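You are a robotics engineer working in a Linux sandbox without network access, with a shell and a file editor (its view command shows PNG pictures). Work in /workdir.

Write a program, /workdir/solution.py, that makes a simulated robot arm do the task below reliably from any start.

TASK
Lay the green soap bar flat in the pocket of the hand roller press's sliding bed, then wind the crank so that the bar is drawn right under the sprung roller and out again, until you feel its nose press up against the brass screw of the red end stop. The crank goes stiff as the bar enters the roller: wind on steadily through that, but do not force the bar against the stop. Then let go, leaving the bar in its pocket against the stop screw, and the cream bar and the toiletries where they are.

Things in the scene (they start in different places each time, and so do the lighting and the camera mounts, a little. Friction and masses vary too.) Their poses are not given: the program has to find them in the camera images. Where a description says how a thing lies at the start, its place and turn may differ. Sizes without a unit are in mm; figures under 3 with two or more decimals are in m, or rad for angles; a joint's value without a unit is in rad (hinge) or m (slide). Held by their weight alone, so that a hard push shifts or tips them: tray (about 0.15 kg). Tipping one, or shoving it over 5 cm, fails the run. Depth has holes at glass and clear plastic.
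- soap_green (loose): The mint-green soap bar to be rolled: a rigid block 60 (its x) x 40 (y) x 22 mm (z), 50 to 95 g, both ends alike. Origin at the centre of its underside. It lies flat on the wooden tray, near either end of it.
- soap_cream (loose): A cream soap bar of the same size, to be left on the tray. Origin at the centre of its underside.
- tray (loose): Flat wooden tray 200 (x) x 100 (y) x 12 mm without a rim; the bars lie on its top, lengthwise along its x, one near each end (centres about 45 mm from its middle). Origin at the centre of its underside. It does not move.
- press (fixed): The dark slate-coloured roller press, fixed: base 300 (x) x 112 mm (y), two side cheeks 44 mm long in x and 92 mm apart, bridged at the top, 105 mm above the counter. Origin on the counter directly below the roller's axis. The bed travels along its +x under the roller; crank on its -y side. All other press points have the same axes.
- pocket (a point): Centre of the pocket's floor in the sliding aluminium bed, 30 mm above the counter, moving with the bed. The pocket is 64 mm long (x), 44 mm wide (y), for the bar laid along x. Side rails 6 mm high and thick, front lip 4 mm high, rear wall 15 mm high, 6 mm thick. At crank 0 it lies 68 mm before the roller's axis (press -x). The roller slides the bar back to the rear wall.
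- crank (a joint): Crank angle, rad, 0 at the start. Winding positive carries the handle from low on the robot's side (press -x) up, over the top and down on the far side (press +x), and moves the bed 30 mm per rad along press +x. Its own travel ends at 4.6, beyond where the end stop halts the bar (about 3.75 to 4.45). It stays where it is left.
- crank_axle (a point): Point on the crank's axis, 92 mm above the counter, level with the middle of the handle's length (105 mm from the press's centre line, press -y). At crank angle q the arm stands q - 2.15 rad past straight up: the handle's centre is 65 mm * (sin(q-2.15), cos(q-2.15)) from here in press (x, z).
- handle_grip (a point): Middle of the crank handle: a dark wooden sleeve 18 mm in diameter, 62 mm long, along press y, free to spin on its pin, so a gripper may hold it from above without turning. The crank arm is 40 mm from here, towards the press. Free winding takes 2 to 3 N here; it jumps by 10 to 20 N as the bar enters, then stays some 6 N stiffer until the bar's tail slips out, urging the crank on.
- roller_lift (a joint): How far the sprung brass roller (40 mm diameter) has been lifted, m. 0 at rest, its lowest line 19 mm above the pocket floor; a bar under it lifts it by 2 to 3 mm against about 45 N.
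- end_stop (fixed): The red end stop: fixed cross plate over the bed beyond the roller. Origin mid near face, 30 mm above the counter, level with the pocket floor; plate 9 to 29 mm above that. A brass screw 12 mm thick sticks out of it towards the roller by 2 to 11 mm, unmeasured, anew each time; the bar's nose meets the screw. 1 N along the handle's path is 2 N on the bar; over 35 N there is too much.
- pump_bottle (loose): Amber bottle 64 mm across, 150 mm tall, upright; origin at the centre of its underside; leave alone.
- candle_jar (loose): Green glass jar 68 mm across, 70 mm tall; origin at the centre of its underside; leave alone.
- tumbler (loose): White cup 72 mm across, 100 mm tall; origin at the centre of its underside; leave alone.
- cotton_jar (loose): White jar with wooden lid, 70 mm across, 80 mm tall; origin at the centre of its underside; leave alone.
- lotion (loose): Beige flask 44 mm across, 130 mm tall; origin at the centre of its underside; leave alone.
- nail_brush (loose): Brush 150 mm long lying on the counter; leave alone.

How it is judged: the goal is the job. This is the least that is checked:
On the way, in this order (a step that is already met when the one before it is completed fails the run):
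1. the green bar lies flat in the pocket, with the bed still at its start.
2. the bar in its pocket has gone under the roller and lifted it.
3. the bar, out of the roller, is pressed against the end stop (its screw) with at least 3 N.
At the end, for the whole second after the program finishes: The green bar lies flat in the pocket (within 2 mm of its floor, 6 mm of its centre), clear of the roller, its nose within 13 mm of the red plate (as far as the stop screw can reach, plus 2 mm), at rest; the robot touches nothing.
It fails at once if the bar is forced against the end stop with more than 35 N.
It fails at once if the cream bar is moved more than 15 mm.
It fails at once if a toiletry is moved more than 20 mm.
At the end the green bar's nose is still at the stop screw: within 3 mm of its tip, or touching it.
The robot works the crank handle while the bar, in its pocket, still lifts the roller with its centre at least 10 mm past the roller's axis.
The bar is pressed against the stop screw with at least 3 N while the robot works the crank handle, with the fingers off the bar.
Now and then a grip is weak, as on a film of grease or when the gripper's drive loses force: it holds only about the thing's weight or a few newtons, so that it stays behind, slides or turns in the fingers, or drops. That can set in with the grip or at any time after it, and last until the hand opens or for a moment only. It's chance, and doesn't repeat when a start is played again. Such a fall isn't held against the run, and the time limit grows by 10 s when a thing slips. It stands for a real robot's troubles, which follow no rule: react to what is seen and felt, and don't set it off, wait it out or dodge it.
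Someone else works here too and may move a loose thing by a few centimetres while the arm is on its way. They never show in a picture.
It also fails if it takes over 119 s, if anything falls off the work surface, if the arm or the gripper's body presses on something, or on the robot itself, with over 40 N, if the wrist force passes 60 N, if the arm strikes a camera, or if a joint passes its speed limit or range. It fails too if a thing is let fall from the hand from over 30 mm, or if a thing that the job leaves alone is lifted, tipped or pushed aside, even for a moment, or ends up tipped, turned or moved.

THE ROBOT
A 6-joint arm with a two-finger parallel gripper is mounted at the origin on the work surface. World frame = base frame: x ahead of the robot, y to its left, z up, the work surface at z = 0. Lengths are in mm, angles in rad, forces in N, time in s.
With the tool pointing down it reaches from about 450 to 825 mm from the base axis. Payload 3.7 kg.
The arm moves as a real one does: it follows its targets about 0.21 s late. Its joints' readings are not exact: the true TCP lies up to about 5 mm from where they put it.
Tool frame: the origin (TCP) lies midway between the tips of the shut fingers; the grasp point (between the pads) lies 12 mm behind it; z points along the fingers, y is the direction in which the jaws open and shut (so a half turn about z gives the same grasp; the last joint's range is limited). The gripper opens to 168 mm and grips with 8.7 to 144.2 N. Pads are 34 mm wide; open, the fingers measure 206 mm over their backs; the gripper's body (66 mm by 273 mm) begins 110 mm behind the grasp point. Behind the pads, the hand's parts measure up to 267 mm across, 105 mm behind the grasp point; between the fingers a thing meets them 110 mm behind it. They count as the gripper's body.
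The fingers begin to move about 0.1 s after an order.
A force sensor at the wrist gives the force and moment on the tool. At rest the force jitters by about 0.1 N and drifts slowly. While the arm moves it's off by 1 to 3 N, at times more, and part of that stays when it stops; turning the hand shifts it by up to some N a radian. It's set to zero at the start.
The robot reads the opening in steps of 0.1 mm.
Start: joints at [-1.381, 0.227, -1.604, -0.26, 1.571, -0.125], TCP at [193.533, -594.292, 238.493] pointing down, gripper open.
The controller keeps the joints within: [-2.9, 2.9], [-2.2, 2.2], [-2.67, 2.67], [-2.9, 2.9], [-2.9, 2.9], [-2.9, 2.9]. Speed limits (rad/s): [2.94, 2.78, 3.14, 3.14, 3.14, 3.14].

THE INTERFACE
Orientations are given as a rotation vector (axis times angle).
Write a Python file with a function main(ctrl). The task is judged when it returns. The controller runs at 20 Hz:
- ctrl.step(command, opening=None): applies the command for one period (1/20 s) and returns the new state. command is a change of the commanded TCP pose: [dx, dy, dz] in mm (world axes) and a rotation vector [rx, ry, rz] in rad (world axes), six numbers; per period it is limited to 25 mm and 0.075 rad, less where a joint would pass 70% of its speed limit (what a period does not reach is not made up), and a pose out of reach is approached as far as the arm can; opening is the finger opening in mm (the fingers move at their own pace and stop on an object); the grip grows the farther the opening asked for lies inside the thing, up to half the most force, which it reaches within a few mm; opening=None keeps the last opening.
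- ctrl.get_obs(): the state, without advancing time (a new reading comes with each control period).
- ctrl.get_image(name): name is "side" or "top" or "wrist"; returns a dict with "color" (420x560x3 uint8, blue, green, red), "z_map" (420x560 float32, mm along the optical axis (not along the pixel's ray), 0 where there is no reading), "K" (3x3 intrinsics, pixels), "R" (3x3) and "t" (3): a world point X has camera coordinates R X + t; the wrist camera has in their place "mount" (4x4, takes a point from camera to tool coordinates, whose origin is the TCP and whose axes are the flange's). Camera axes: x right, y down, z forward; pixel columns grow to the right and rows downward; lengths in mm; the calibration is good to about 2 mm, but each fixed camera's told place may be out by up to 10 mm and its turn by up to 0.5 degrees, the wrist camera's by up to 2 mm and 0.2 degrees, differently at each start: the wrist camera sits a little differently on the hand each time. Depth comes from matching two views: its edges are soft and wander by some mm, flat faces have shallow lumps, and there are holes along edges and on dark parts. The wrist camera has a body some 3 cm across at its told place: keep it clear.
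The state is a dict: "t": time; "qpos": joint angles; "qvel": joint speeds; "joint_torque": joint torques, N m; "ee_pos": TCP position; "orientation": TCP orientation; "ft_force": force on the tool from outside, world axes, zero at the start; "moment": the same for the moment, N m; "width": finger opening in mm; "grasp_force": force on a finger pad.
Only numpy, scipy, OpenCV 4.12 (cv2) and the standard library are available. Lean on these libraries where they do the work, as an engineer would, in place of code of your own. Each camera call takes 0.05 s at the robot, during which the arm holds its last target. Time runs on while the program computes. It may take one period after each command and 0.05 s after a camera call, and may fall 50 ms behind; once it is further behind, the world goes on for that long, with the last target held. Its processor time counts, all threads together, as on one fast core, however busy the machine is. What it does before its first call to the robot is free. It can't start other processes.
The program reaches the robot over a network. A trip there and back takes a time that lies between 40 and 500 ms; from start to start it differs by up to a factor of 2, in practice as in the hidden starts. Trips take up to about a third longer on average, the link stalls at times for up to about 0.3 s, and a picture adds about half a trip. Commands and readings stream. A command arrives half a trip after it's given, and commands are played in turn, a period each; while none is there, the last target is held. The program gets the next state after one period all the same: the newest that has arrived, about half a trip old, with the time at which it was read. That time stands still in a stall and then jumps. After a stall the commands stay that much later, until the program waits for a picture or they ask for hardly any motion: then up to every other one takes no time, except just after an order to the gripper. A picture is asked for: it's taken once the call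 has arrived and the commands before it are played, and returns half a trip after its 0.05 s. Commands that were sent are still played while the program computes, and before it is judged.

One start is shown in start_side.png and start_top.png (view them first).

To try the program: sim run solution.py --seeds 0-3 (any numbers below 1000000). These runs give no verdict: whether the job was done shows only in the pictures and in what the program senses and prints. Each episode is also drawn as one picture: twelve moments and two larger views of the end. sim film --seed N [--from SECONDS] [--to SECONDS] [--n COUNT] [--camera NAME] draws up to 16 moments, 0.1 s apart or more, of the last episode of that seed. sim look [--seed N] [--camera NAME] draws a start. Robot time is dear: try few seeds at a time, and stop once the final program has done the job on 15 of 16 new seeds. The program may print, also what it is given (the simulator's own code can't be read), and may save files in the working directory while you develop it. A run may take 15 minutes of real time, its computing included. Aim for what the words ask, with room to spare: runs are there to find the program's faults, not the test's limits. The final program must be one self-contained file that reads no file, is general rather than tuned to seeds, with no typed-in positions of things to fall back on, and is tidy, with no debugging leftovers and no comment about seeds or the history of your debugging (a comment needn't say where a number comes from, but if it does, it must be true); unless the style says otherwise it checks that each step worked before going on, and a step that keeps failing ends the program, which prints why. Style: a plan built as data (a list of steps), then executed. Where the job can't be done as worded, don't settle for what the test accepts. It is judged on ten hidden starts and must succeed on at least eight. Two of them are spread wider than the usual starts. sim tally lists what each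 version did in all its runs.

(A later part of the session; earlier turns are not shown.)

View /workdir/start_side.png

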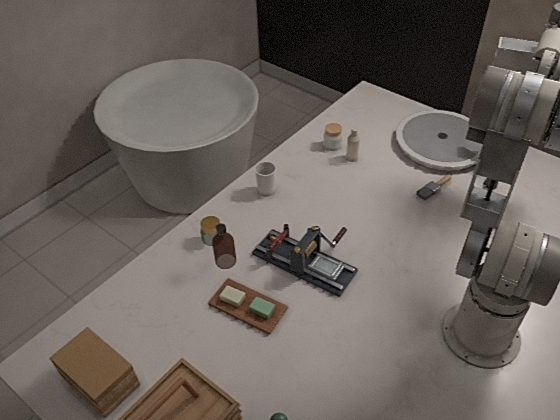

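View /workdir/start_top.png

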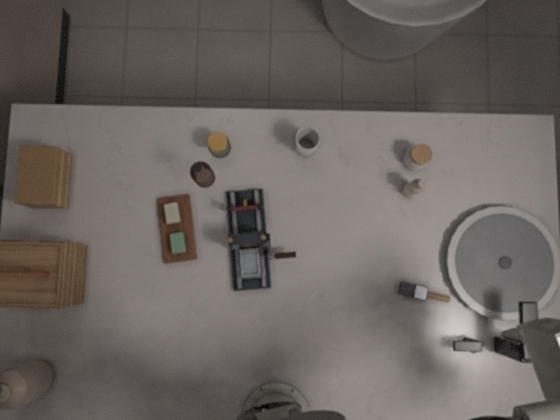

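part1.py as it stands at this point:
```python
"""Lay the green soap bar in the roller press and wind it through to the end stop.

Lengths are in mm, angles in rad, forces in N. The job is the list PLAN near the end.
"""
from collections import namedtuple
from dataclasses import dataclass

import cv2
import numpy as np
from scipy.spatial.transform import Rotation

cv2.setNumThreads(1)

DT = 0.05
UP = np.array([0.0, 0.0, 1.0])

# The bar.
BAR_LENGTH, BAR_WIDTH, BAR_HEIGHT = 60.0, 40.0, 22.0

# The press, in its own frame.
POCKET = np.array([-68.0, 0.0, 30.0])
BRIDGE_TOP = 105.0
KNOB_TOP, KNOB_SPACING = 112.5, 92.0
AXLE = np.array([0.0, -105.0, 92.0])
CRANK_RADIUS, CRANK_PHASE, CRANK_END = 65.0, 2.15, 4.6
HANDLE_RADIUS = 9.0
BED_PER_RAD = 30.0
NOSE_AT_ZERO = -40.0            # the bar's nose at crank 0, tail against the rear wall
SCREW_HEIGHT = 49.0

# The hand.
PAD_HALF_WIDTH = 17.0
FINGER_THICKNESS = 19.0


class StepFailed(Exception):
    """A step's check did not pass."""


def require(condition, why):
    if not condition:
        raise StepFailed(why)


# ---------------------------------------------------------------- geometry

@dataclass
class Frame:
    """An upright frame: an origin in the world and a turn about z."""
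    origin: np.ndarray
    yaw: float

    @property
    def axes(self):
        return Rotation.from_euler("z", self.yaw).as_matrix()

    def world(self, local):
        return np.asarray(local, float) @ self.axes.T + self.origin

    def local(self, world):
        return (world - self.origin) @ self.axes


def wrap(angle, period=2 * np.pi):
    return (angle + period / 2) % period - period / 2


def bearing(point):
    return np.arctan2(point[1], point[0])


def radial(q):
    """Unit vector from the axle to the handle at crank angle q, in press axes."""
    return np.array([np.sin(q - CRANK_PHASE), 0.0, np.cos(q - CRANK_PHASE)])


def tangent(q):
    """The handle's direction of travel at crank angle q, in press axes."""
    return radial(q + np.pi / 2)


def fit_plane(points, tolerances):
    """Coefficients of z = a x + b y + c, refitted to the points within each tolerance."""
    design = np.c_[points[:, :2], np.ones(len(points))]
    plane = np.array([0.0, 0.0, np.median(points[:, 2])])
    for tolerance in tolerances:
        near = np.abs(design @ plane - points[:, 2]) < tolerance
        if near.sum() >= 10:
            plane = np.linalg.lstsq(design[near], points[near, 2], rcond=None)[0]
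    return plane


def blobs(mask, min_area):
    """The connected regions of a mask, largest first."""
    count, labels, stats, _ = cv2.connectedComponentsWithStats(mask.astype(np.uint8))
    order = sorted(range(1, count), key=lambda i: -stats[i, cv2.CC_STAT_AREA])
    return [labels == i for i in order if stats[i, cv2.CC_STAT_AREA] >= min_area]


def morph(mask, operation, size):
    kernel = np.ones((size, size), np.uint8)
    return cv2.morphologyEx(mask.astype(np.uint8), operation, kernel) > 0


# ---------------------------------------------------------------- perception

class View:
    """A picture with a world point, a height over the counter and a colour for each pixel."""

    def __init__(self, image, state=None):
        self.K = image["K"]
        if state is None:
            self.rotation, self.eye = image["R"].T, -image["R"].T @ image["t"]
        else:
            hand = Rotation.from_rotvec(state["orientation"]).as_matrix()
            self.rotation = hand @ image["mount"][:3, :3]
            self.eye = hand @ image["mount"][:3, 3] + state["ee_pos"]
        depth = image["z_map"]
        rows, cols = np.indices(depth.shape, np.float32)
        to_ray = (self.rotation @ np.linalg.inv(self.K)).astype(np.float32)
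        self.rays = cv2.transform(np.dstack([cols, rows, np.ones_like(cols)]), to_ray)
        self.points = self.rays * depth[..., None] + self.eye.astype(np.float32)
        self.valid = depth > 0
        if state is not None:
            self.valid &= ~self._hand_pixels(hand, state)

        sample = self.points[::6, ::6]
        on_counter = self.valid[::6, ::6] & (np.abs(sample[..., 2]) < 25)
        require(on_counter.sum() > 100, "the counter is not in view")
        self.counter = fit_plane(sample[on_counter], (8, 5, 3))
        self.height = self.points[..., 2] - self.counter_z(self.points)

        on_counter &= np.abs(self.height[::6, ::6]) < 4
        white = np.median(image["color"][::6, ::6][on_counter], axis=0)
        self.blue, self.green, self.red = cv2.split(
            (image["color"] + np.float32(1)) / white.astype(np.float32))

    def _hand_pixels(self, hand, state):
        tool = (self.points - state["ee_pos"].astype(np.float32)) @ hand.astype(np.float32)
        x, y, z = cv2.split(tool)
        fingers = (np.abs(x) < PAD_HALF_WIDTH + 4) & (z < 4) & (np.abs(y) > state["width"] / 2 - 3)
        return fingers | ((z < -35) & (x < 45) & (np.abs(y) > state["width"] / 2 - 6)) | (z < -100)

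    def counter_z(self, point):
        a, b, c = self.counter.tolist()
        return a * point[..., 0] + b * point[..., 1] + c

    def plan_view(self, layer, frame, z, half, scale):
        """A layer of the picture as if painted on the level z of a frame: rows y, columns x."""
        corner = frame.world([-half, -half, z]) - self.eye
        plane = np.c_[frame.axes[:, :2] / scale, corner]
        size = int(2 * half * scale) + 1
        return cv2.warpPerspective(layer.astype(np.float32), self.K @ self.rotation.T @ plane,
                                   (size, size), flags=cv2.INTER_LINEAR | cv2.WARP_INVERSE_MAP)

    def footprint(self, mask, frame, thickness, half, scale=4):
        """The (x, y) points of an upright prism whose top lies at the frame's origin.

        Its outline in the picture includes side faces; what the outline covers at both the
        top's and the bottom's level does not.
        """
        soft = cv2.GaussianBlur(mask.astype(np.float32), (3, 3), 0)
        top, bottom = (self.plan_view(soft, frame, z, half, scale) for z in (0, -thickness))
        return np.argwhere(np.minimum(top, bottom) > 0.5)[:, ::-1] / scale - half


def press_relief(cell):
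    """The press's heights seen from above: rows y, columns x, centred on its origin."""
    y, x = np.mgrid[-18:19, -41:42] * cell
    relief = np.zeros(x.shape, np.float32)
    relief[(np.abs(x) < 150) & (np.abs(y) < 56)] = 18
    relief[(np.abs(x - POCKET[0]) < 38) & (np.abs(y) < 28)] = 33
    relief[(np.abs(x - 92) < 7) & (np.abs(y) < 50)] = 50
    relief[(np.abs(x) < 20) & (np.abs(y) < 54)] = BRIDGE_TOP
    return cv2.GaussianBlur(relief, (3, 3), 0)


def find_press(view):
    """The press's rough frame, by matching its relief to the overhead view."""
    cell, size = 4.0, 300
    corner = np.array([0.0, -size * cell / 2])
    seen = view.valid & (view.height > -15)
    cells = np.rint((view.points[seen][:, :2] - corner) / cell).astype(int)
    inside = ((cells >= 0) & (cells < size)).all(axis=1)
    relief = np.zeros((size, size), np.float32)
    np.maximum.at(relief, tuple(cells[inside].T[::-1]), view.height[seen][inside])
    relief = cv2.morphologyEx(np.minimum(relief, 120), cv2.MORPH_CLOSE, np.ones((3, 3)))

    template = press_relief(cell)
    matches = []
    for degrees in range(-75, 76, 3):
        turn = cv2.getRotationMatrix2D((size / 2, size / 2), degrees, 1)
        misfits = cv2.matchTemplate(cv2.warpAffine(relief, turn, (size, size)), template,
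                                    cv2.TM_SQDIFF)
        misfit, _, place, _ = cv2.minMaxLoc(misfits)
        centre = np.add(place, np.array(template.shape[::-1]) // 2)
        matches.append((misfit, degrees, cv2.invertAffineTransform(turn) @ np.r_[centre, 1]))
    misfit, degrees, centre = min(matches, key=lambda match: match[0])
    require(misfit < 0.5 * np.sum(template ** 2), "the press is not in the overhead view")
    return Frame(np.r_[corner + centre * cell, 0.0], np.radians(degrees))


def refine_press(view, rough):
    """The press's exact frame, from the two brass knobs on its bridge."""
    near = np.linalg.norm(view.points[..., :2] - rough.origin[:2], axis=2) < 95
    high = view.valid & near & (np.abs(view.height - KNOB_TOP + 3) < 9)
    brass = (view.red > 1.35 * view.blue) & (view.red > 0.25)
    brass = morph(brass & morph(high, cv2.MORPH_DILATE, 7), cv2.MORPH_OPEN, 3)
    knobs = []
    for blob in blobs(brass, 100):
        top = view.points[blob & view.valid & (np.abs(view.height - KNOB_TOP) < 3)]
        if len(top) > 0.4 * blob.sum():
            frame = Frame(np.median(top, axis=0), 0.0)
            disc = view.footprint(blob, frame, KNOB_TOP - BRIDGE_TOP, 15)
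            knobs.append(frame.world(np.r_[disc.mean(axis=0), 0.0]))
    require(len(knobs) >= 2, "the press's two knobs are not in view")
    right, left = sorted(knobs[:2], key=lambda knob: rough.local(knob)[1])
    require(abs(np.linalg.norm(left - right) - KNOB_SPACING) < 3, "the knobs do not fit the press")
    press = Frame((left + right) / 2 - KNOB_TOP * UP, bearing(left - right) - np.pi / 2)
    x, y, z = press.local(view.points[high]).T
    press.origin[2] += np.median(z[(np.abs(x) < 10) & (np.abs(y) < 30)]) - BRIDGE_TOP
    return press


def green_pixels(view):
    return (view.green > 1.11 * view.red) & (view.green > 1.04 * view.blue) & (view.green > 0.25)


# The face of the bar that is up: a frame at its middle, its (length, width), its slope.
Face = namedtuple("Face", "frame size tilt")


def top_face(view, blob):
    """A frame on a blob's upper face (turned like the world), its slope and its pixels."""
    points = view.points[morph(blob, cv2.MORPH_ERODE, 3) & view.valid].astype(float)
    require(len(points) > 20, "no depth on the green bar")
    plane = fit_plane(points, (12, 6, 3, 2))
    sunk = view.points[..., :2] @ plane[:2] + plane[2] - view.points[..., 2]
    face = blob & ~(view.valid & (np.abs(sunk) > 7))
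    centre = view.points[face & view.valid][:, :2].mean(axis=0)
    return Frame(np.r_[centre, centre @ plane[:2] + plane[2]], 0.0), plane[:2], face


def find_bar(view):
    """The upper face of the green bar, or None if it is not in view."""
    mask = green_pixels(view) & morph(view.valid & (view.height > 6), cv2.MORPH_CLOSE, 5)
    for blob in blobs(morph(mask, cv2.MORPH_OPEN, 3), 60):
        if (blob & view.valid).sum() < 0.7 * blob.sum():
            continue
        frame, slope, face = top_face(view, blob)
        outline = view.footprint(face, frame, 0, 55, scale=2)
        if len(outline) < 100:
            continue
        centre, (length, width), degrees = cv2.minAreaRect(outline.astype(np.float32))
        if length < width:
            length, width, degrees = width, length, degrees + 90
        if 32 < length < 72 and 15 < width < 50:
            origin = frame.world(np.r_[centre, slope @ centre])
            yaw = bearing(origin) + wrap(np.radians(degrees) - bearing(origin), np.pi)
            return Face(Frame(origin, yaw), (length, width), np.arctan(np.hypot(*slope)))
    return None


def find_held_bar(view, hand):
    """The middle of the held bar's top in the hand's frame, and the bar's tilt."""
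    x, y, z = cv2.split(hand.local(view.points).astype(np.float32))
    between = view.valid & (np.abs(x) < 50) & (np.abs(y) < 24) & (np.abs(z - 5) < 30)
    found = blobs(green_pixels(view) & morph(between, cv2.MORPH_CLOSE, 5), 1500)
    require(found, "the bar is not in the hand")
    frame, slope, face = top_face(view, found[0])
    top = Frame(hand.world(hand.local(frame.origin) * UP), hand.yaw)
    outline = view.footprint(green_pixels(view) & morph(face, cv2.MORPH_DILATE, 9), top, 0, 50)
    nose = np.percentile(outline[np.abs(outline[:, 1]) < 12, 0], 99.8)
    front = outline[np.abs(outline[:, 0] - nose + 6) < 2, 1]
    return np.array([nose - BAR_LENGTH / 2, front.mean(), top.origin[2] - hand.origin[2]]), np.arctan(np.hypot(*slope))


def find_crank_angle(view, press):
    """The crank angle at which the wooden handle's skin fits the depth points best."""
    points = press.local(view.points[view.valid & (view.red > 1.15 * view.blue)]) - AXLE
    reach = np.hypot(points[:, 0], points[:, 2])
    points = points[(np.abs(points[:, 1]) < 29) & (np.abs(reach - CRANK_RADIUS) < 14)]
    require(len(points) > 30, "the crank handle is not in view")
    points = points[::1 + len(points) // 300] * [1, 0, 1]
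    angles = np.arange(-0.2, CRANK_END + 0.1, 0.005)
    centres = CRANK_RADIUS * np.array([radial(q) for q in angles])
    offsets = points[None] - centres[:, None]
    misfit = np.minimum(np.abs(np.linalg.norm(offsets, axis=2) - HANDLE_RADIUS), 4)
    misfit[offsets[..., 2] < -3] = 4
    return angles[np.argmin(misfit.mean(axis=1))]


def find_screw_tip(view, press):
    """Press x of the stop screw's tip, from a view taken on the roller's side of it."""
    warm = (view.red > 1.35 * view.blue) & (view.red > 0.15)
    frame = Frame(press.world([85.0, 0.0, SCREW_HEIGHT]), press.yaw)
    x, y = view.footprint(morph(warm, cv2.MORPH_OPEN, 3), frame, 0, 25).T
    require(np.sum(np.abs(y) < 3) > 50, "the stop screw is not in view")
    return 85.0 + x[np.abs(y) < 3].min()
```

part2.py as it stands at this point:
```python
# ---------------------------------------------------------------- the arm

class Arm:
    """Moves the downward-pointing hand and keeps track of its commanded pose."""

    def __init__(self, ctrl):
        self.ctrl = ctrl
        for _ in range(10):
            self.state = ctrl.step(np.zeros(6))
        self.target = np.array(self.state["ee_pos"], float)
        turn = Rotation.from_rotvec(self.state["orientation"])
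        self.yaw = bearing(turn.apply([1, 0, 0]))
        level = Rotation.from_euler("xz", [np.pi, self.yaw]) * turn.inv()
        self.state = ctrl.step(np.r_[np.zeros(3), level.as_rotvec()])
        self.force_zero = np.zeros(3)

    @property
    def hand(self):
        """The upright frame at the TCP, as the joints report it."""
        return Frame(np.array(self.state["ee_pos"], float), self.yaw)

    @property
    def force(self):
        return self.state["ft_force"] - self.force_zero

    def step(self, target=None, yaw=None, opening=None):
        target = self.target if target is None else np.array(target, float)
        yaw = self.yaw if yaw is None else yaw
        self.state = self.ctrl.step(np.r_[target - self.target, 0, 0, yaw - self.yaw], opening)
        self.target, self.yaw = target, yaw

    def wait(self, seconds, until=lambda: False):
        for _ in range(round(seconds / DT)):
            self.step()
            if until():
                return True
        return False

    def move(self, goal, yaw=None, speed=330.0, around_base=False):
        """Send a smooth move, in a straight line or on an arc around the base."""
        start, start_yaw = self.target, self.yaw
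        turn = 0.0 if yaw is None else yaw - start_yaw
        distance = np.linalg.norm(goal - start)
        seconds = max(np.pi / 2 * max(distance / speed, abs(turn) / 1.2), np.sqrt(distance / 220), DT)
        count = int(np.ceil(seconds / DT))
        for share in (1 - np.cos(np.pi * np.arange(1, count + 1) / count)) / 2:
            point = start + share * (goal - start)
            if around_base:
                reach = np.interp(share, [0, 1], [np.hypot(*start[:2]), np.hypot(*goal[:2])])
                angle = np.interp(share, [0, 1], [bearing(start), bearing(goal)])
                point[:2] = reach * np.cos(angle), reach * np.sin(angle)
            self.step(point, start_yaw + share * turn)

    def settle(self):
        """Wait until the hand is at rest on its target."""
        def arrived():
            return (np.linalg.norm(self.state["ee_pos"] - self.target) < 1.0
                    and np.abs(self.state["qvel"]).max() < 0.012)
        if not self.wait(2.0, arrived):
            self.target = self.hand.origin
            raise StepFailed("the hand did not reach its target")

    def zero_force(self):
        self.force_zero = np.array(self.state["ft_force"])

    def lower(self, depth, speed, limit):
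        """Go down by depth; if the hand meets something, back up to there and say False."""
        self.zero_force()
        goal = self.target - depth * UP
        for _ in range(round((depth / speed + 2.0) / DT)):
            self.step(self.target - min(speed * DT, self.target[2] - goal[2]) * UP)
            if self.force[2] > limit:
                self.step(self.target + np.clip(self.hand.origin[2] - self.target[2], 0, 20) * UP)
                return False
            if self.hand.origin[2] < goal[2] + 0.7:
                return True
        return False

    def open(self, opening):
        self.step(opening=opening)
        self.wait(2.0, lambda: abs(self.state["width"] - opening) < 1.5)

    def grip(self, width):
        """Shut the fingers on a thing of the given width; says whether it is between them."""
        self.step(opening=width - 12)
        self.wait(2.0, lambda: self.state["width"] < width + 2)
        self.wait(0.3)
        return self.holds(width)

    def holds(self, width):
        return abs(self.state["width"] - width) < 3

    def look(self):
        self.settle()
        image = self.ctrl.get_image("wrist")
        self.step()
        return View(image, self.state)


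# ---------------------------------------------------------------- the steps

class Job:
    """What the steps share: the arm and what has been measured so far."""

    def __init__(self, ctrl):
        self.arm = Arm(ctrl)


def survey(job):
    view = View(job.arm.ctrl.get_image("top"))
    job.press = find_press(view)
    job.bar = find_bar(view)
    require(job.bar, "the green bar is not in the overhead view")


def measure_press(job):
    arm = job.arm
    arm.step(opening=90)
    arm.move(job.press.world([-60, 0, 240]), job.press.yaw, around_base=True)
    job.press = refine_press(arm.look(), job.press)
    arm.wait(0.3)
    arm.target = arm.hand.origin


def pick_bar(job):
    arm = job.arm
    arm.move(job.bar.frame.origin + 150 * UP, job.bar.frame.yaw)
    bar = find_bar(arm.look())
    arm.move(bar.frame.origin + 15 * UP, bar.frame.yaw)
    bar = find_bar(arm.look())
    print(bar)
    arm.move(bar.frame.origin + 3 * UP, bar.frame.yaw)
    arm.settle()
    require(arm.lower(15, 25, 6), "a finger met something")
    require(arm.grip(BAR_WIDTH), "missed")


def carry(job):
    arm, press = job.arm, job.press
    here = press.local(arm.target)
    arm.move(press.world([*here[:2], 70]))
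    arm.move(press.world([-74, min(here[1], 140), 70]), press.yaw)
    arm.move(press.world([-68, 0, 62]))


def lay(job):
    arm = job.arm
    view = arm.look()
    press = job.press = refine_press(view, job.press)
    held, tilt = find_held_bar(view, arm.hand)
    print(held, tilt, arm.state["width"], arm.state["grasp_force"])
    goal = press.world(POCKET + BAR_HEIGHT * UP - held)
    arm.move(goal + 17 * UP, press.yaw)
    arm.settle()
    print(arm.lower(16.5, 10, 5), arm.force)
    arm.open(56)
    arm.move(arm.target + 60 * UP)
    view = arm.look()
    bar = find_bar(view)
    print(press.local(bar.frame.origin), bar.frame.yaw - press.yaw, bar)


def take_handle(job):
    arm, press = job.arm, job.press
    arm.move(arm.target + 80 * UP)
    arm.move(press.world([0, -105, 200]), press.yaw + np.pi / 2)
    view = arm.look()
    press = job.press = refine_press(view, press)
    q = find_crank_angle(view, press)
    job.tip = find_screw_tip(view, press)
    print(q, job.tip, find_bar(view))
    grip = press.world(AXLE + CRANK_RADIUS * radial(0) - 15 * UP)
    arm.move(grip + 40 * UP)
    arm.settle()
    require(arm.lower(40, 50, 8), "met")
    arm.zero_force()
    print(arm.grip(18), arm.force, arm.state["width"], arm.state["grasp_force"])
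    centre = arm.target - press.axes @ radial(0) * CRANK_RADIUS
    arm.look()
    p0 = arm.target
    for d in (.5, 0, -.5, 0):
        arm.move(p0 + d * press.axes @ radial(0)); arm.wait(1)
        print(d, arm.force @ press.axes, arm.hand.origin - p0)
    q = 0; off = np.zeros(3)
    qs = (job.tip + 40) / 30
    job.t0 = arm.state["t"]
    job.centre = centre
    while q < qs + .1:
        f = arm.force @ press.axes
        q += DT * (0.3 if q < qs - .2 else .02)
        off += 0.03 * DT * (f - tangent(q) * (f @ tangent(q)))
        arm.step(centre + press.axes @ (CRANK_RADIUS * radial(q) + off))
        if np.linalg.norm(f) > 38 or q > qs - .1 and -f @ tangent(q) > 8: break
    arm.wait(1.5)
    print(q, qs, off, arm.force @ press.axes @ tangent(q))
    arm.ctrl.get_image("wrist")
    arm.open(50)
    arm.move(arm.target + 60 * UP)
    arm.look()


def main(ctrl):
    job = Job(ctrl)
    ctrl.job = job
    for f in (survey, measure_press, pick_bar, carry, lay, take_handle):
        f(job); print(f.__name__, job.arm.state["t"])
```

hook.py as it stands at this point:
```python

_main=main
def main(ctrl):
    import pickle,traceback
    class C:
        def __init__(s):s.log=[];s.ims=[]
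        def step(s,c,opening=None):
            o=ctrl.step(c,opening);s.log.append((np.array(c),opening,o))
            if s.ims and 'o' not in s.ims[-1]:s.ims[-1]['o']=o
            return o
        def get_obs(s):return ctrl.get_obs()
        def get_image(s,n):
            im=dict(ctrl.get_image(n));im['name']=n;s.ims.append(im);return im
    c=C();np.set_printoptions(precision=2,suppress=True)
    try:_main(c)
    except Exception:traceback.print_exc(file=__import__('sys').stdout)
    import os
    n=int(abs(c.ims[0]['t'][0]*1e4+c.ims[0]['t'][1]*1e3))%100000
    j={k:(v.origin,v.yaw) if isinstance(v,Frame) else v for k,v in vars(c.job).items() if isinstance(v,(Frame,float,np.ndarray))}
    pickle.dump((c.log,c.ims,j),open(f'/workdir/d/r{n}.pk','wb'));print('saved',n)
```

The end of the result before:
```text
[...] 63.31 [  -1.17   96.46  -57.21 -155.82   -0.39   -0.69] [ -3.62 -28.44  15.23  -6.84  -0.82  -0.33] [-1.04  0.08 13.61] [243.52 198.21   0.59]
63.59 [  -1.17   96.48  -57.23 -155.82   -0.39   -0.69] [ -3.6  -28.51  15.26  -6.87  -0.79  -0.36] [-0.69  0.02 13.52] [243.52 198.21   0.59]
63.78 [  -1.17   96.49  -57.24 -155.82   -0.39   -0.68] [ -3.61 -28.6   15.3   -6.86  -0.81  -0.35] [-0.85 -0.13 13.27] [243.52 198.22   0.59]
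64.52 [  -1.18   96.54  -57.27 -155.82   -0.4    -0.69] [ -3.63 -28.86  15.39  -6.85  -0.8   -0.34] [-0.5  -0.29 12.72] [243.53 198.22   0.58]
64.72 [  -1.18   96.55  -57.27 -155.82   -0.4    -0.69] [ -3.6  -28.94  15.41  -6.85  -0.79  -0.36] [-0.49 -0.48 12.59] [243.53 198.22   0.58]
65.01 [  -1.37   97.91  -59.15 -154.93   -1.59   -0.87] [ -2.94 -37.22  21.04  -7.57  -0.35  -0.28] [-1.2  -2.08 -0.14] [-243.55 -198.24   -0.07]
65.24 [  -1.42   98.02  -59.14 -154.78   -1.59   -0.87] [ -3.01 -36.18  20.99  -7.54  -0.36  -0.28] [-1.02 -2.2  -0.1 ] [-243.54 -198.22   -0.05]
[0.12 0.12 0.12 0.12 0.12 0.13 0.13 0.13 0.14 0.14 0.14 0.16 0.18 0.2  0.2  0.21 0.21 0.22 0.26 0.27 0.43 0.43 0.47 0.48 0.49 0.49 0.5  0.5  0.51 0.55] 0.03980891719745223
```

```bash
cd /workdir; python3 - <<'E'
s=open('part1.py').read()
a=s.index("def find_held_bar");b=s.index("def find_crank_angle")
s=s[:a]+'''def find_held_bar(view, hand):
    """The middle of the held bar's top in the hand's frame, and the bar's tilt."""
    x, y, z = cv2.split(hand.local(view.points).astype(np.float32))
    between = view.valid & (np.abs(x) < 55) & (np.abs(y) < 24) & (z > -12) & (z < 40)
    found = blobs(green_pixels(view) & morph(between, cv2.MORPH_CLOSE, 5), 1000)
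    require(found, "the bar is not in the hand")
    frame, slope, face = top_face(view, found[0])
    top = Frame(hand.world(hand.local(frame.origin) * UP), hand.yaw)
    x, y = view.footprint(face, top, 0, 55).T
    tail, nose = np.percentile(x[np.abs(y) < 12], [0.3, 99.7])
    whole = nose - tail > BAR_LENGTH - 3
    middle = (nose + tail) / 2 if whole else nose - BAR_LENGTH / 2
    # Ahead of the pads nothing hides the bar's sides.
    side = y[np.abs(x - nose + 6) < 2].mean()
    return np.array([middle, side, top.origin[2] - hand.origin[2]]), np.arctan(np.hypot(*slope))


def highest_point(view, frame, half_x, y_from, y_to):
    """The height in a frame of what stands in two strips, one on each side of its x axis."""
    x, y, z = frame.local(view.points[::2, ::2][view.valid[::2, ::2]]).T
    heights = np.sort(z[(np.abs(x) < half_x) & (np.abs(y) > y_from) & (np.abs(y) < y_to)])
    return heights[-5] if len(heights) >= 5 else -np.inf


'''+s[b:]
a=s.index("def find_screw_tip")
s=s[:a]+'''def find_screw_tip(view, press):
    """Press x of the stop screw's tip: the nearer of where colour and depth put it."""
    warm = (view.red > 1.35 * view.blue) & (view.red > 0.12) & ~green_pixels(view)
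    frame = Frame(press.world([STOP_NEAR, 0.0, SCREW_HEIGHT]), press.yaw)
    x, y = view.footprint(morph(warm, cv2.MORPH_OPEN, 3), frame, 0, 22).T
    require(np.sum(np.abs(y) < 3) > 50, "the stop screw is not in view")
    by_colour = x[np.abs(y) < 3].min()
    x, y, z = frame.local(view.points[view.valid & ~green_pixels(view)]).T
    solid = np.sort(x[(np.abs(x) < 22) & (np.abs(y) < 4) & (np.abs(z) < 9)])
    by_depth = solid[2] + 2.0 if len(solid) > 2 else np.inf
    print('tip', by_colour + STOP_NEAR, by_depth + STOP_NEAR - 2)  #DBG
    return STOP_NEAR + min(by_colour, by_depth)


'''
s=s.replace("SCREW_HEIGHT = 49.0\n","SCREW_HEIGHT = 49.0\nSTOP_NEAR = 85.0                # the middle of the stretch in which the screw's tip can be\n")
s=s.replace('''FINGER_THICKNESS = 19.0
''','''FINGER_THICKNESS = 19.0
BODY_ABOVE_TIPS, BODY_HALF_SIZE = 122.0, (33.0, 137.0)

# Handling.
GRIP_DEPTH = 12.0               # fingertips below the bar's top, which keeps them over the rails
HANDLE_DEPTH = 15.0             # fingertips below the handle's axis
CARRY_HEIGHT = 70.0             # fingertips over the counter: low, so that a slip is a short fall
WIND_RATE, CREEP_RATE = 0.3, 0.018          # rad/s
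TOUCH_FORCE, PRESS_FORCE = 5.0, 7.0         # along the handle's path, free winding included
JAM_FORCE = 36.0
''')
open('part1.py','w').write(s)

s=open('part2.py').read()
s=s[:s.index("# ---------------------------------------------------------------- the steps")]
s=s.replace('''        self.force_zero = np.zeros(3)

''','''        self.force_zero = np.zeros(3)
        self.gripping = False

''',1)
s=s.replace('''    def open(self, opening):
        self.step(opening=opening)
''','''    def rise_to(self, z):
        if self.target[2] < z - 1:
            self.move(np.r_[self.target[:2], z])

    def open(self, opening):
        self.gripping = False
        self.step(opening=opening)
''').replace('''        self.step(opening=width - 12)
''','''        self.gripping = True
        self.step(opening=width - 12)
''').replace('return abs(self.state["width"] - width) < 3','return self.gripping and abs(self.state["width"] - width) < 3')
s+='''class Crank:
    """The crank with its handle in the hand: winds it, and yields to force across its path."""

    YIELD_RATE, YIELD_FROM = 0.05, 3.0      # mm/s for each N over so many N

    def __init__(self, arm, press, angle):
        self.arm, self.axes, self.angle = arm, press.axes, angle
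        self.centre = arm.target - self.axes @ radial(angle) * CRANK_RADIUS

    @property
    def felt_angle(self):
        """The angle at the time of the newest reading, which trails the commanded one."""
        x, _, z = (self.arm.hand.origin - self.centre) @ self.axes
        return np.arctan2(x, z) + CRANK_PHASE

    @property
    def resistance(self):
        return -self.arm.force @ self.axes @ tangent(self.felt_angle)

    def turn(self, change):
        """Wind on by so much in one period."""
        arm = self.arm
        require(arm.holds(2 * HANDLE_RADIUS), "the handle slipped out of the fingers")
        require(np.linalg.norm(arm.force) < JAM_FORCE, "the crank does not follow the hand")
        across = arm.force + self.resistance * self.axes @ tangent(self.felt_angle)
        excess = across * (1 - self.YIELD_FROM / max(np.linalg.norm(across), self.YIELD_FROM))
        self.centre = self.centre + self.YIELD_RATE * DT * excess
        self.angle += change
        arm.step(self.centre + self.axes @ radial(self.angle) * CRANK_RADIUS)


# ---------------------------------------------------------------- the steps

class Job:
    """What the steps share: the arm and what has been measured so far."""

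    def __init__(self, ctrl):
        self.arm = Arm(ctrl)
        self.park = Frame(self.arm.target + 20 * UP, self.arm.yaw)
        self.press = None           # Frame
        self.bar = None             # Frame on the bar's top, where it was last known to be
        self.opening = None         # how far the fingers have room to open around the bar
        self.camera_shift = 0.0     # where the wrist camera sees the middle between the pads
        self.screw_tip = None       # press x
        self.crank = None

    @property
    def stop_angle(self):
        return (self.screw_tip - NOSE_AT_ZERO) / BED_PER_RAD


def survey(job):
    view = View(job.arm.ctrl.get_image("top"))
    job.press = find_press(view)
    bar = find_bar(view)
    require(bar, "the green bar is not in the overhead view")
    job.bar = bar.frame


def measure_press(job):
    arm = job.arm
    arm.step(opening=OPENINGS[0])
    arm.move(job.press.world([-50, 0, 240]), job.press.yaw, around_base=True)
    job.press = refine_press(arm.look(), job.press)
    arm.adopt_position()


def empty_hand(job, height):
    """Let go of whatever is held, without letting it fall, and rise straight up."""
    arm = job.arm
    if arm.holds(BAR_WIDTH):
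        arm.lower(arm.target[2] - job.press.origin[2] - 5, 10, 4)
    if arm.gripping:
        arm.open(OPENINGS[-1])
    arm.rise_to(height)


def locate_bar(job):
    """Find the bar from well above it, and see how far the fingers can open around it."""
    arm = job.arm
    empty_hand(job, 190)
    arm.step(opening=OPENINGS[0])
    for _ in range(4):
        arm.move(np.r_[job.bar.origin[:2], 190], job.bar.yaw, around_base=True)
        view = arm.look()
        bar = find_bar(view)
        if bar is None:
            arm.move(job.park.origin, job.park.yaw, around_base=True)
            arm.settle()
            bar = find_bar(View(arm.ctrl.get_image("top")))
            require(bar, "the green bar is nowhere to be seen")
        job.bar = bar.frame
        if np.linalg.norm(bar.frame.origin[:2] - arm.target[:2]) < 45:
            break
    print(bar)  #DBG
    require(bar.size[0] > BAR_LENGTH - 10 and bar.size[1] > BAR_WIDTH - 8,
            "the bar does not lie on its broad face")
    room = BODY_ABOVE_TIPS - GRIP_DEPTH - highest_point(view, job.bar, BODY_HALF_SIZE[0], 0, BODY_HALF_SIZE[1])
    require(room > 3, "there is no room for the hand over the bar")
    for job.opening in OPENINGS:
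        outside = job.opening / 2 + FINGER_THICKNESS + 3
        if highest_point(view, job.bar, PAD_HALF_WIDTH + 3, BAR_WIDTH / 2 + 5, outside) < -GRIP_DEPTH - 2:
            break


def grasp_bar(job):
    """Hover just over the bar until it is seen to be there still, then take it."""
    arm = job.arm
    arm.step(opening=job.opening)
    arm.move(job.bar.origin + 12 * UP, job.bar.yaw)
    view = arm.look()
    bar = find_bar(view)
    require(bar, "the bar is not under the hand")
    moved = np.linalg.norm(bar.frame.origin - job.bar.origin)
    job.bar = bar.frame
    print(bar, moved, job.opening)  #DBG
    require(moved < 6 and bar.size[0] > BAR_LENGTH - 10, "the bar has been moved")
    outside = job.opening / 2 + FINGER_THICKNESS
    below = highest_point(view, job.bar, PAD_HALF_WIDTH + 2, BAR_WIDTH / 2 + 5, outside)
    depth = min(GRIP_DEPTH, -below - 2)
    require(depth > 4, "there is no room for the fingers beside the bar")
    arm.move(job.bar.origin + 8 * UP, job.bar.yaw)
    arm.wait(0.3)
    require(arm.lower(8 + depth, 25, 6), "a finger met something beside the bar")
    require(arm.grip(BAR_WIDTH), "the fingers missed the bar")


def carry_bar(job):
    """Carry the bar low, round the press's cheek, to just over the pocket."""
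    arm, press = job.arm, job.press
    x, y, z = press.local(arm.target)
    height = max(CARRY_HEIGHT, z + 15)
    route = [([x, y, height], None)]
    if abs(y) > 100:
        route.append(([POCKET[0] - 6, np.clip(y, -140, 140), height], press.yaw))
    route.append(([POCKET[0], 0, CARRY_HEIGHT - 6], press.yaw))
    for point, yaw in route:
        arm.move(press.world(point), yaw)
        require(arm.holds(BAR_WIDTH), "the bar slipped out of the fingers")
        job.bar = Frame(arm.hand.origin, arm.yaw)


def lay_bar(job):
    """See the pocket and the held bar in one picture, lower the bar in and let go."""
    arm = job.arm
    view = arm.look()
    require(arm.holds(BAR_WIDTH), "the bar slipped out of the fingers")
    press = job.press = refine_press(view, job.press)
    held, tilt = find_held_bar(view, arm.hand)
    print('held', held, tilt)  #DBG
    job.camera_shift = np.clip(held[1], -3, 3)
    job.bar = Frame(press.world(POCKET + BAR_HEIGHT * UP), press.yaw)
    goal = job.bar.world(-held)
    goal[2] = max(goal[2], press.world(POCKET)[2] + 7)
    over_wall = 18 + BAR_LENGTH / 2 * np.sin(tilt)
    arm.move(goal + over_wall * UP, press.yaw)
    arm.settle()
    arm.lower(over_wall - 0.3, 10, 4)
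    arm.open(OPENINGS[-1])


def view_press(job):
    """With the hand empty and turned for the crank, take a picture of the whole press."""
    arm = job.arm
    empty_hand(job, job.press.origin[2] + 185)
    arm.step(opening=OPENINGS[0])
    arm.move(job.press.world([0, -90, 200]), job.press.yaw + np.pi / 2)
    view = arm.look()
    job.press = refine_press(view, job.press)
    return view


def require_seated(job, view, angle):
    """Check that the bar lies flat in the pocket at a crank angle; gives its centre's x."""
    bar = find_bar(view)
    require(bar, "the bar is not on the press")
    job.bar = bar.frame
    x, y, z = job.press.local(bar.frame.origin) - POCKET - [BED_PER_RAD * angle, 0, BAR_HEIGHT]
    print('seated', np.array([x, y, z]), bar.tilt, bar.size, angle)  #DBG
    require(abs(x) < 5 and abs(y) < 4 and abs(z) < 2 and bar.tilt < 0.04,
            "the bar does not lie flat in the pocket")
    return job.press.local(bar.frame.origin)[0]


def check_pocket(job):
    view = job.view = view_press(job)
    require_seated(job, view, find_crank_angle(view, job.press))
    job.screw_tip = find_screw_tip(view, job.press)


def take_handle(job):
    arm = job.arm
    view, job.view = job.view or view_press(job), None
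    press = job.press
    angle = find_crank_angle(view, press)
    grip = press.world(AXLE + CRANK_RADIUS * radial(angle) + [job.camera_shift, 0, -HANDLE_DEPTH])
    arm.step(opening=OPENINGS[-1])
    arm.move(np.r_[grip[:2], arm.target[2]])
    arm.move(grip + 30 * UP)
    arm.settle()
    require(arm.lower(30, 40, 8), "a finger met the crank")
    arm.wait(0.3)
    arm.zero_force()
    require(arm.grip(2 * HANDLE_RADIUS), "the fingers missed the handle")
    arm.wait(0.2)
    job.crank = Crank(arm, press, find_crank_angle(arm.picture(), press))
    print('grip', angle, job.crank.angle, arm.force)  #DBG


def wind_through(job):
    """Wind steadily through the roller, to a little short of where the screw was seen."""
    crank = job.crank
    goal, rate = job.stop_angle - 0.25, 0.0
    while crank.angle < goal:
        rate = min(rate + 0.6 * DT, WIND_RATE, 0.05 + 2 * (goal - crank.angle))
        crank.turn(rate * DT)
        require(crank.felt_angle < ROLLER_EXIT or crank.resistance < 2 * PRESS_FORCE,
                "the crank met something before the stop")


def press_on_stop(job):
    """Creep on until the screw is felt, and press the bar gently against it."""
    arm, crank = job.arm, job.crank
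    arm.wait(0.8)
    view = arm.picture()
    angle = find_crank_angle(view, job.press)
    print('pause', angle, crank.angle, crank.felt_angle, job.stop_angle, find_screw_tip(view, job.press), find_bar(view) and job.press.local(find_bar(view).frame.origin))  #DBG
    require(abs(angle - crank.felt_angle) < 0.12, "the handle has slid in the fingers")
    expected = job.stop_angle + crank.felt_angle - angle
    last_reading = None
    while True:
        require(crank.felt_angle < expected + 0.17, "the stop was not felt where it was seen")
        if crank.resistance > TOUCH_FORCE and crank.felt_angle > ROLLER_EXIT:
            print('touch', crank.felt_angle - expected, crank.resistance)  #DBG
            arm.wait(0.7, lambda: crank.resistance > PRESS_FORCE + 3)
            if crank.resistance > PRESS_FORCE:
                print('pressed', crank.resistance)  #DBG
                return
            crank.turn(0.25 / CRANK_RADIUS)
            continue
        rate = np.clip(0.8 * (expected - 0.05 - crank.angle), CREEP_RATE, 0.12)
        stalled, last_reading = arm.state["t"] == last_reading, arm.state["t"]
        crank.turn(0.0 if stalled else rate * DT)


def let_go(job):
    job.arm.wait(0.3)
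    job.arm.open(OPENINGS[-1])
    require(job.arm.state["width"] > 4 * HANDLE_RADIUS, "the fingers did not open")


def check_stop(job):
    view = job.view = view_press(job)
    nose = require_seated(job, view, find_crank_angle(view, job.press)) + BAR_LENGTH / 2
    print('gap', job.screw_tip - nose)  #DBG
    require(job.screw_tip - nose < 2, "the bar's nose is short of the screw")


# ---------------------------------------------------------------- the plan

# A step that fails sends the job back to the step named in retry_from.
Step = namedtuple("Step", "name action retry_from")

PLAN = [
    Step("survey", survey, "survey"),
    Step("measure press", measure_press, "measure press"),
    Step("locate bar", locate_bar, "locate bar"),
    Step("grasp bar", grasp_bar, "locate bar"),
    Step("carry bar", carry_bar, "locate bar"),
    Step("lay bar", lay_bar, "locate bar"),
    Step("check pocket", check_pocket, "locate bar"),
    Step("take handle", take_handle, "take handle"),
    Step("wind through", wind_through, "take handle"),
    Step("press on stop", press_on_stop, "take handle"),
    Step("let go", let_go, "let go"),
    Step("check stop", check_stop, "take handle"),
]
TRIES = 4


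def execute(plan, job):
    names = [step.name for step in plan]
    failures = Counter()
    index = 0
    while index < len(plan):
        step = plan[index]
        try:
            step.action(job)
        except StepFailed as why:
            failures[step.name] += 1
            print(f"{job.arm.state['t']:.1f} s: '{step.name}' failed: {why}")
            if failures[step.name] == TRIES:
                print(f"Giving up: '{step.name}' failed {TRIES} times.")
                empty_hand(job, 200)
                return
            index = names.index(step.retry_from)
        else:
            index += 1
    print(f"{job.arm.state['t']:.1f} s: the bar is rolled and lies against the stop screw.")


def main(ctrl):
    job = ctrl.job = Job(ctrl)  #DBG
    execute(PLAN, job)
'''
s=s.replace('''    def look(self):
        self.settle()
        image''','''    def look(self):
        self.settle()
        return self.picture()

    def picture(self):
        image''')
s=s.replace('''    def zero_force(self):''','''    def adopt_position(self):
        """At rest and unloaded, the hand is exactly where it was told to be."""
        self.wait(0.3)
        self.target = self.hand.origin

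    def zero_force(self):''')
s=s.replace("        self.crank = None\n","        self.view = None            # a picture of the press that still shows it as it is\n        self.crank = None\n")
open('part2.py','w').write(s)
s=open('part1.py').read()
s=s.replace("import namedtuple","import Counter, namedtuple").replace("# Handling.\n","# Handling.\nOPENINGS = (96.0, 72.0, 56.0)\n").replace("SCREW_HEIGHT = 49.0\n","ROLLER_EXIT = 3.55              # from this crank angle on the roller no longer resists\nSCREW_HEIGHT = 49.0\n")
open('part1.py','w').write(s)
s=open('hook.py').read()
s=s.replace("    pickle.dump","    if c.job.crank:j['centre']=c.job.crank.centre\n    pickle.dump")
open('hook.py','w').write(s)
E
cat part1.py part2.py hook.py > dev.py; sim run dev.py --seeds 1-4
```

```text
seed 1: ran (12.29 s, 0.06 s of it while the program computed)
  peaks (forces smoothed over 0.04 s; joint_speed as a share of its limit): {'wrist_N': 1.71, 'joint_speed': 0.23}
  printed:
    Face(frame=Frame(origin=array([490.76, 208.3 ,  36.54]), yaw=np.float64(-0.057906176846029056)), size=(58.26449966430664, 37.740989685058594), tilt=np.float64(0.004881052313021707))
    8.0 s: 'locate bar' failed: there is no room for the hand over the bar
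    Face(frame=Frame(origin=array([491.27, 207.97,  36.57]), yaw=np.float64(-0.06340680291953371)), size=(58.06562042236328, 37.971168518066406), tilt=np.float64(0.003807007089162744))
    9.3 s: 'locate bar' failed: there is no room for the hand over the bar
    Face(frame=Frame(origin=array([491.74, 207.66,  36.51]), yaw=np.float64(-0.06885642945816223)), size=(58.0517578125, 37.565940856933594), tilt=np.float64(0.002666673867626827))
    9.9 s: 'locate bar' failed: there is no room for the hand over the bar
    Face(frame=Frame(origin=array([491.27, 207.69,  36.52]), yaw=np.float64(-0.07130746976741642)), size=(57.99509811401367, 37.297828674316406), tilt=np.float64(0.0020709431950051765))
    10.5 s: 'locate bar' failed: there is no room for the hand over the bar
    Giving up: 'locate bar' failed 4 times.
    saved 93225
seed 2: ran (12.22 s, 0.1 s of it while the program computed)
  peaks (forces smoothed over 0.04 s; joint_speed as a share of its limit): {'wrist_N': 1.63, 'joint_speed': 0.26}
  printed:
    Face(frame=Frame(origin=array([563.76, 190.16,  37.63]), yaw=np.float64(-0.40489183211743374)), size=(60.33530807495117, 39.260623931884766), tilt=np.float64(0.006028700500828026))
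    7.8 s: 'locate bar' failed: there is no room for the hand over the bar
    Face(frame=Frame(origin=array([563.29, 189.73,  37.5 ]), yaw=np.float64(-0.4287779902504636)), size=(60.155242919921875, 39.39323806762695), tilt=np.float64(0.0036605923833109735))
    9.2 s: 'locate bar' failed: there is no room for the hand over the bar
    Face(frame=Frame(origin=array([563.12, 189.67,  37.83]), yaw=np.float64(-0.43424426154590595)), size=(59.920440673828125, 39.37065505981445), tilt=np.float64(0.005993590936341273))
    9.9 s: 'locate bar' failed: there is no room for the hand over the bar
    Face(frame=Frame(origin=array([563.15, 189.94,  37.55]), yaw=np.float64(-0.4158117246931404)), size=(59.76421356201172, 39.341854095458984), tilt=np.float64(0.0025262063232919384))
    10.4 s: 'locate bar' failed: there is no room for the hand over the bar
    Giving up: 'locate bar' failed 4 times.
    saved 6677
seed 3: ran (12.71 s, 0.1 s of it while the program computed)
  peaks (forces smoothed over 0.04 s; joint_speed as a share of its limit): {'wrist_N': 1.11, 'joint_speed': 0.23}
  printed:
    Face(frame=Frame(origin=array([341.42, 352.58,  38.67]), yaw=np.float64(0.08865588367468125)), size=(59.91929626464844, 38.680816650390625), tilt=np.float64(0.012294446705174357))
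    8.4 s: 'locate bar' failed: there is no room for the hand over the bar
    Face(frame=Frame(origin=array([341.15, 352.46,  38.74]), yaw=np.float64(0.08865588367468125)), size=(60.350929260253906, 38.99070358276367), tilt=np.float64(0.006773975188351073))
    9.8 s: 'locate bar' failed: there is no room for the hand over the bar
    Face(frame=Frame(origin=array([341.01, 352.4 ,  38.69]), yaw=np.float64(0.08837679271481935)), size=(60.478240966796875, 39.06214904785156), tilt=np.float64(0.010988714726216077))
    10.4 s: 'locate bar' failed: there is no room for the hand over the bar
    Face(frame=Frame(origin=array([341.47, 351.95,  38.73]), yaw=np.float64(0.07130746144503819)), size=(59.776275634765625, 38.79401779174805), tilt=np.float64(0.009248577649181525))
    10.9 s: 'locate bar' failed: there is no room for the hand over the bar
    Giving up: 'locate bar' failed 4 times.
    saved 45397
seed 4: ran (11.87 s, 0.11 s of it while the program computed)
  peaks (forces smoothed over 0.04 s; joint_speed as a share of its limit): {'wrist_N': 1.91, 'joint_speed': 0.2}
  printed:
    Face(frame=Frame(origin=array([616.27, 192.82,  37.04]), yaw=np.float64(0.15370755475198805)), size=(58.31135940551758, 38.3175048828125), tilt=np.float64(0.006555378775054225))
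    7.8 s: 'locate bar' failed: there is no room for the hand over the bar
    Face(frame=Frame(origin=array([616.95, 192.71,  37.2 ]), yaw=np.float64(0.14816002375378506)), size=(57.940284729003906, 37.67964172363281), tilt=np.float64(0.005838916222184828))
    9.0 s: 'locate bar' failed: there is no room for the hand over the bar
    Face(frame=Frame(origin=array([617.68, 192.58,  37.54]), yaw=np.float64(0.14373866035679234)), size=(58.13111114501953, 37.751365661621094), tilt=np.float64(0.006706323782018779))
    9.5 s: 'locate bar' failed: there is no room for the hand over the bar
    Face(frame=Frame(origin=array([617.39, 192.7 ,  36.94]), yaw=np.float64(0.12435500048784015)), size=(58.79246520996094, 37.6445426940918), tilt=np.float64(0.007779741375136223))
    10.1 s: 'locate bar' failed: there is no room for the hand over the bar
    Giving up: 'locate bar' failed 4 times.
    saved 27002
seed 1 drawn, picture: /workdir/pics/film_8_1.png
seed 2 drawn, picture: /workdir/pics/film_8_2.png
seed 3 drawn, picture: /workdir/pics/film_8_3.png
seed 4 drawn, picture: /workdir/pics/film_8_4.png
4 run
```

```bash
cd /workdir; python3 - <<'E'
s=open('part1.py').read()
s=s.replace('''        self.valid = depth > 0
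        if state is not None:
            self.valid &= ~self._hand_pixels(hand, state)
''','''        self.valid = depth > 0
        self.own = np.zeros_like(self.valid) if state is None else self._hand_pixels(hand, state)
        self.valid &= ~self.own
''').replace('''        return fingers | ((z < -35) & (x < 45) & (np.abs(y) > state["width"] / 2 - 6)) | (z < -100)''','''        carriers = (z < -35) & (x < 45) & (np.abs(y) > state["width"] / 2 - 6)
        return self.valid & (fingers | carriers | (z < -100))''')
s=s.replace('''    x, y, z = frame.local(view.points[::2, ::2][view.valid[::2, ::2]]).T
''','''    sharp = view.valid & ~morph(view.own, cv2.MORPH_DILATE, 15)
    x, y, z = frame.local(view.points[::2, ::2][sharp[::2, ::2]]).T
''')
open('part1.py','w').write(s)
E
cat > a3.py <<'E'
import pickle
from part1 import *
np.set_printoptions(precision=1,suppress=True)
for n in(93225,6677,45397,27002,36470):
    _,ims,_=pickle.load(open(f'd/r{n}.pk','rb'))
    for im in ims[2:4]:
        v=View(im,im['o']);b=find_bar(v).frame
        print(n,highest_point(v,b,33,0,137),[highest_point(v,b,20,25,o/2+22) for o in OPENINGS])
    v=View(ims[0]);P=v.points[v.valid&(v.height>130)&(v.points[...,1]>400)&(v.points[...,0]>230)];print(np.percentile(P,[1,50,99],axis=0).tolist())
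_,ims,_=pickle.load(open('d/r36470.pk','rb'));im=ims[4]
print(find_held_bar(View(im,im['o']),Frame(im['o']['ee_pos'],-.204)))
E
python3 a3.py;cat part1.py part2.py hook.py > dev.py; sim run dev.py --seeds 1-2
```

```text
93225 1.7970224953667682 [np.float64(-20.075963344476982), np.float64(-20.075963344476982), np.float64(-20.075963344476982)]
93225 1.6927051564864755 [np.float64(-19.868940351326025), np.float64(-19.868940351326025), np.float64(-19.868940351326025)]
[[309.4951141357422, 594.5116149902344, 129.44478759765624], [393.6968688964844, 665.0245361328125, 150.9515380859375], [476.5491088867188, 753.8745483398437, 246.01035156250003]]
6677 1.8566137064742065 [np.float64(-20.03544561969767), np.float64(-20.03544561969767), np.float64(-20.03544561969767)]
6677 2.093265306389092 [np.float64(-19.94820808228278), np.float64(-19.94820808228278), np.float64(-19.94820808228278)]
[[326.2209838867187, 580.0055328369141, 137.05791015625], [411.08851623535156, 643.9703063964844, 158.3980712890625], [495.2146957397461, 725.2888732910156, 248.15281982421857]]
45397 1.9779621049001221 [np.float64(-20.077152641193628), np.float64(-20.077152641193628), np.float64(-20.077152641193628)]
45397 1.8408582683184136 [np.float64(-20.10503406566596), np.float64(-20.10503406566596), np.float64(-20.10503406566596)]
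[[317.78270050048826, 570.5813220214844, 138.3422998046875], [404.64967346191406, 652.2991333007812, 157.0069580078125], [487.62174743652344, 754.3693481445313, 254.77223754882812]]
27002 1.9066154454480113 [np.float64(-19.92028885142699), np.float64(-19.92028885142699), np.float64(-19.92028885142699)]
27002 2.0285216691149444 [np.float64(-20.287518369947556), np.float64(-20.287518369947556), np.float64(-20.287518369947556)]
[[317.01975524902343, 581.1168518066406, 125.90347412109375], [402.8769989013672, 661.2439575195312, 145.74505615234375], [485.6590270996094, 757.3948681640625, 243.376953125]]
36470 1.8434706781577006 [np.float64(-20.18466652887355), np.float64(-20.18466652887355), np.float64(-20.18466652887355)]
36470 1.717316751694838 [np.float64(-19.91551100709422), np.float64(-19.91551100709422), np.float64(-19.91551100709422)]
[[327.9459344482422, 579.7047827148438, 135.59560546875], [412.8871154785156, 641.7998046875, 155.8043212890625], [494.5915295410155, 717.7243713378906, 241.21184326171874]]
(array([ 0.1, -1.1, 12. ]), np.float64(0.004193497030688962))
seed 1: ran (58.1 s, 0.07 s of it while the program computed)
  peaks (forces smoothed over 0.04 s; joint_speed as a share of its limit): {'wrist_N': 24.1, 'joint_speed': 0.39}
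  printed:
    Face(frame=Frame(origin=array([490.88, 208.4 ,  36.54]), yaw=np.float64(-0.06807652273293302)), size=(58.27379608154297, 37.91197967529297), tilt=np.float64(0.00417684085859485))
    Face(frame=Frame(origin=array([492.03, 207.83,  36.67]), yaw=np.float64(-0.06374342648131864)), size=(59.19867706298828, 38.72969436645508), tilt=np.float64(0.0023585456122041603)) 1.2913503255897922 96.0
    held [ 0.75  0.57 10.02] 0.00877158420675239
    seated [ 0.34 -0.14 -0.47] 0.005087450729350763 (62.28952407836914, 40.20561599731445) -0.014999999999999847
    tip 79.75 81.84751756682715
    grip -0.014999999999999847 -0.004999999999999838 [0.16 0.11 0.  ]
    tip 80.75 76.68627514878447
    pause 3.730000000000003 3.7417898706313317 3.705343638289763 3.9916666666666667 78.68627514878447 [47.4  -0.16 52.58]
    touch 0.026600456437400055 5.132499532297442
    pressed 8.942961220006959
    seated [-1.11 -0.32  0.1 ] 0.005633674263724818 (59.01923751831055, 40.195556640625) 4.030000000000004
    gap -2.0411441908741494
    56.6 s: the bar is rolled and lies against the stop screw.
    saved 93225
seed 2: ran (70.91 s, 0.33 s of it while the program computed)
  peaks (forces smoothed over 0.04 s; joint_speed as a share of its limit): {'wrist_N': 38.58, 'joint_speed': 0.39}
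  printed:
    Face(frame=Frame(origin=array([563.66, 190.11,  37.57]), yaw=np.float64(-0.4170492956516999)), size=(60.204139709472656, 39.4359130859375), tilt=np.float64(0.0027274953827264004))
    Face(frame=Frame(origin=array([564.8 , 189.49,  37.37]), yaw=np.float64(-0.41822428232464326)), size=(59.95619201660156, 39.29389572143555), tilt=np.float64(0.002122202178362598)) 1.3124394606289749 96.0
    held [-0.25 -0.96 12.13] 0.0012845716850584255
    seated [-0.94  1.12 -0.55] 0.009326931774104175 (61.32017517089844, 40.920475006103516) -0.014999999999999847
    tip 84.25 86.76079372697195
    grip -0.014999999999999847 -0.014999999999999847 [-1.36  1.74  3.42]
    34.6 s: 'wind through' failed: the crank does not follow the hand
    grip 1.2150000000000014 1.2100000000000013 [ 3.49 -1.82 -3.52]
    tip 85.75 86.60808966114499
    pause 3.8850000000000033 3.8917898706313325 3.8707515690549745 4.141666666666667 85.75 [48.68 -0.13 52.14]
    touch 0.058098434796113096 5.552159934169145
    pressed 8.592637017126396
    seated [-2.47  0.4   0.34] 0.00960141394882464 (62.093021392822266, 41.09318923950195) 4.200000000000004
    gap -1.2826943185378497
    69.4 s: the bar is rolled and lies against the stop screw.
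    saved 6677
seed 1 drawn, picture: /workdir/pics/film_10_1.png
seed 2 drawn, picture: /workdir/pics/film_10_2.png
2 run
```

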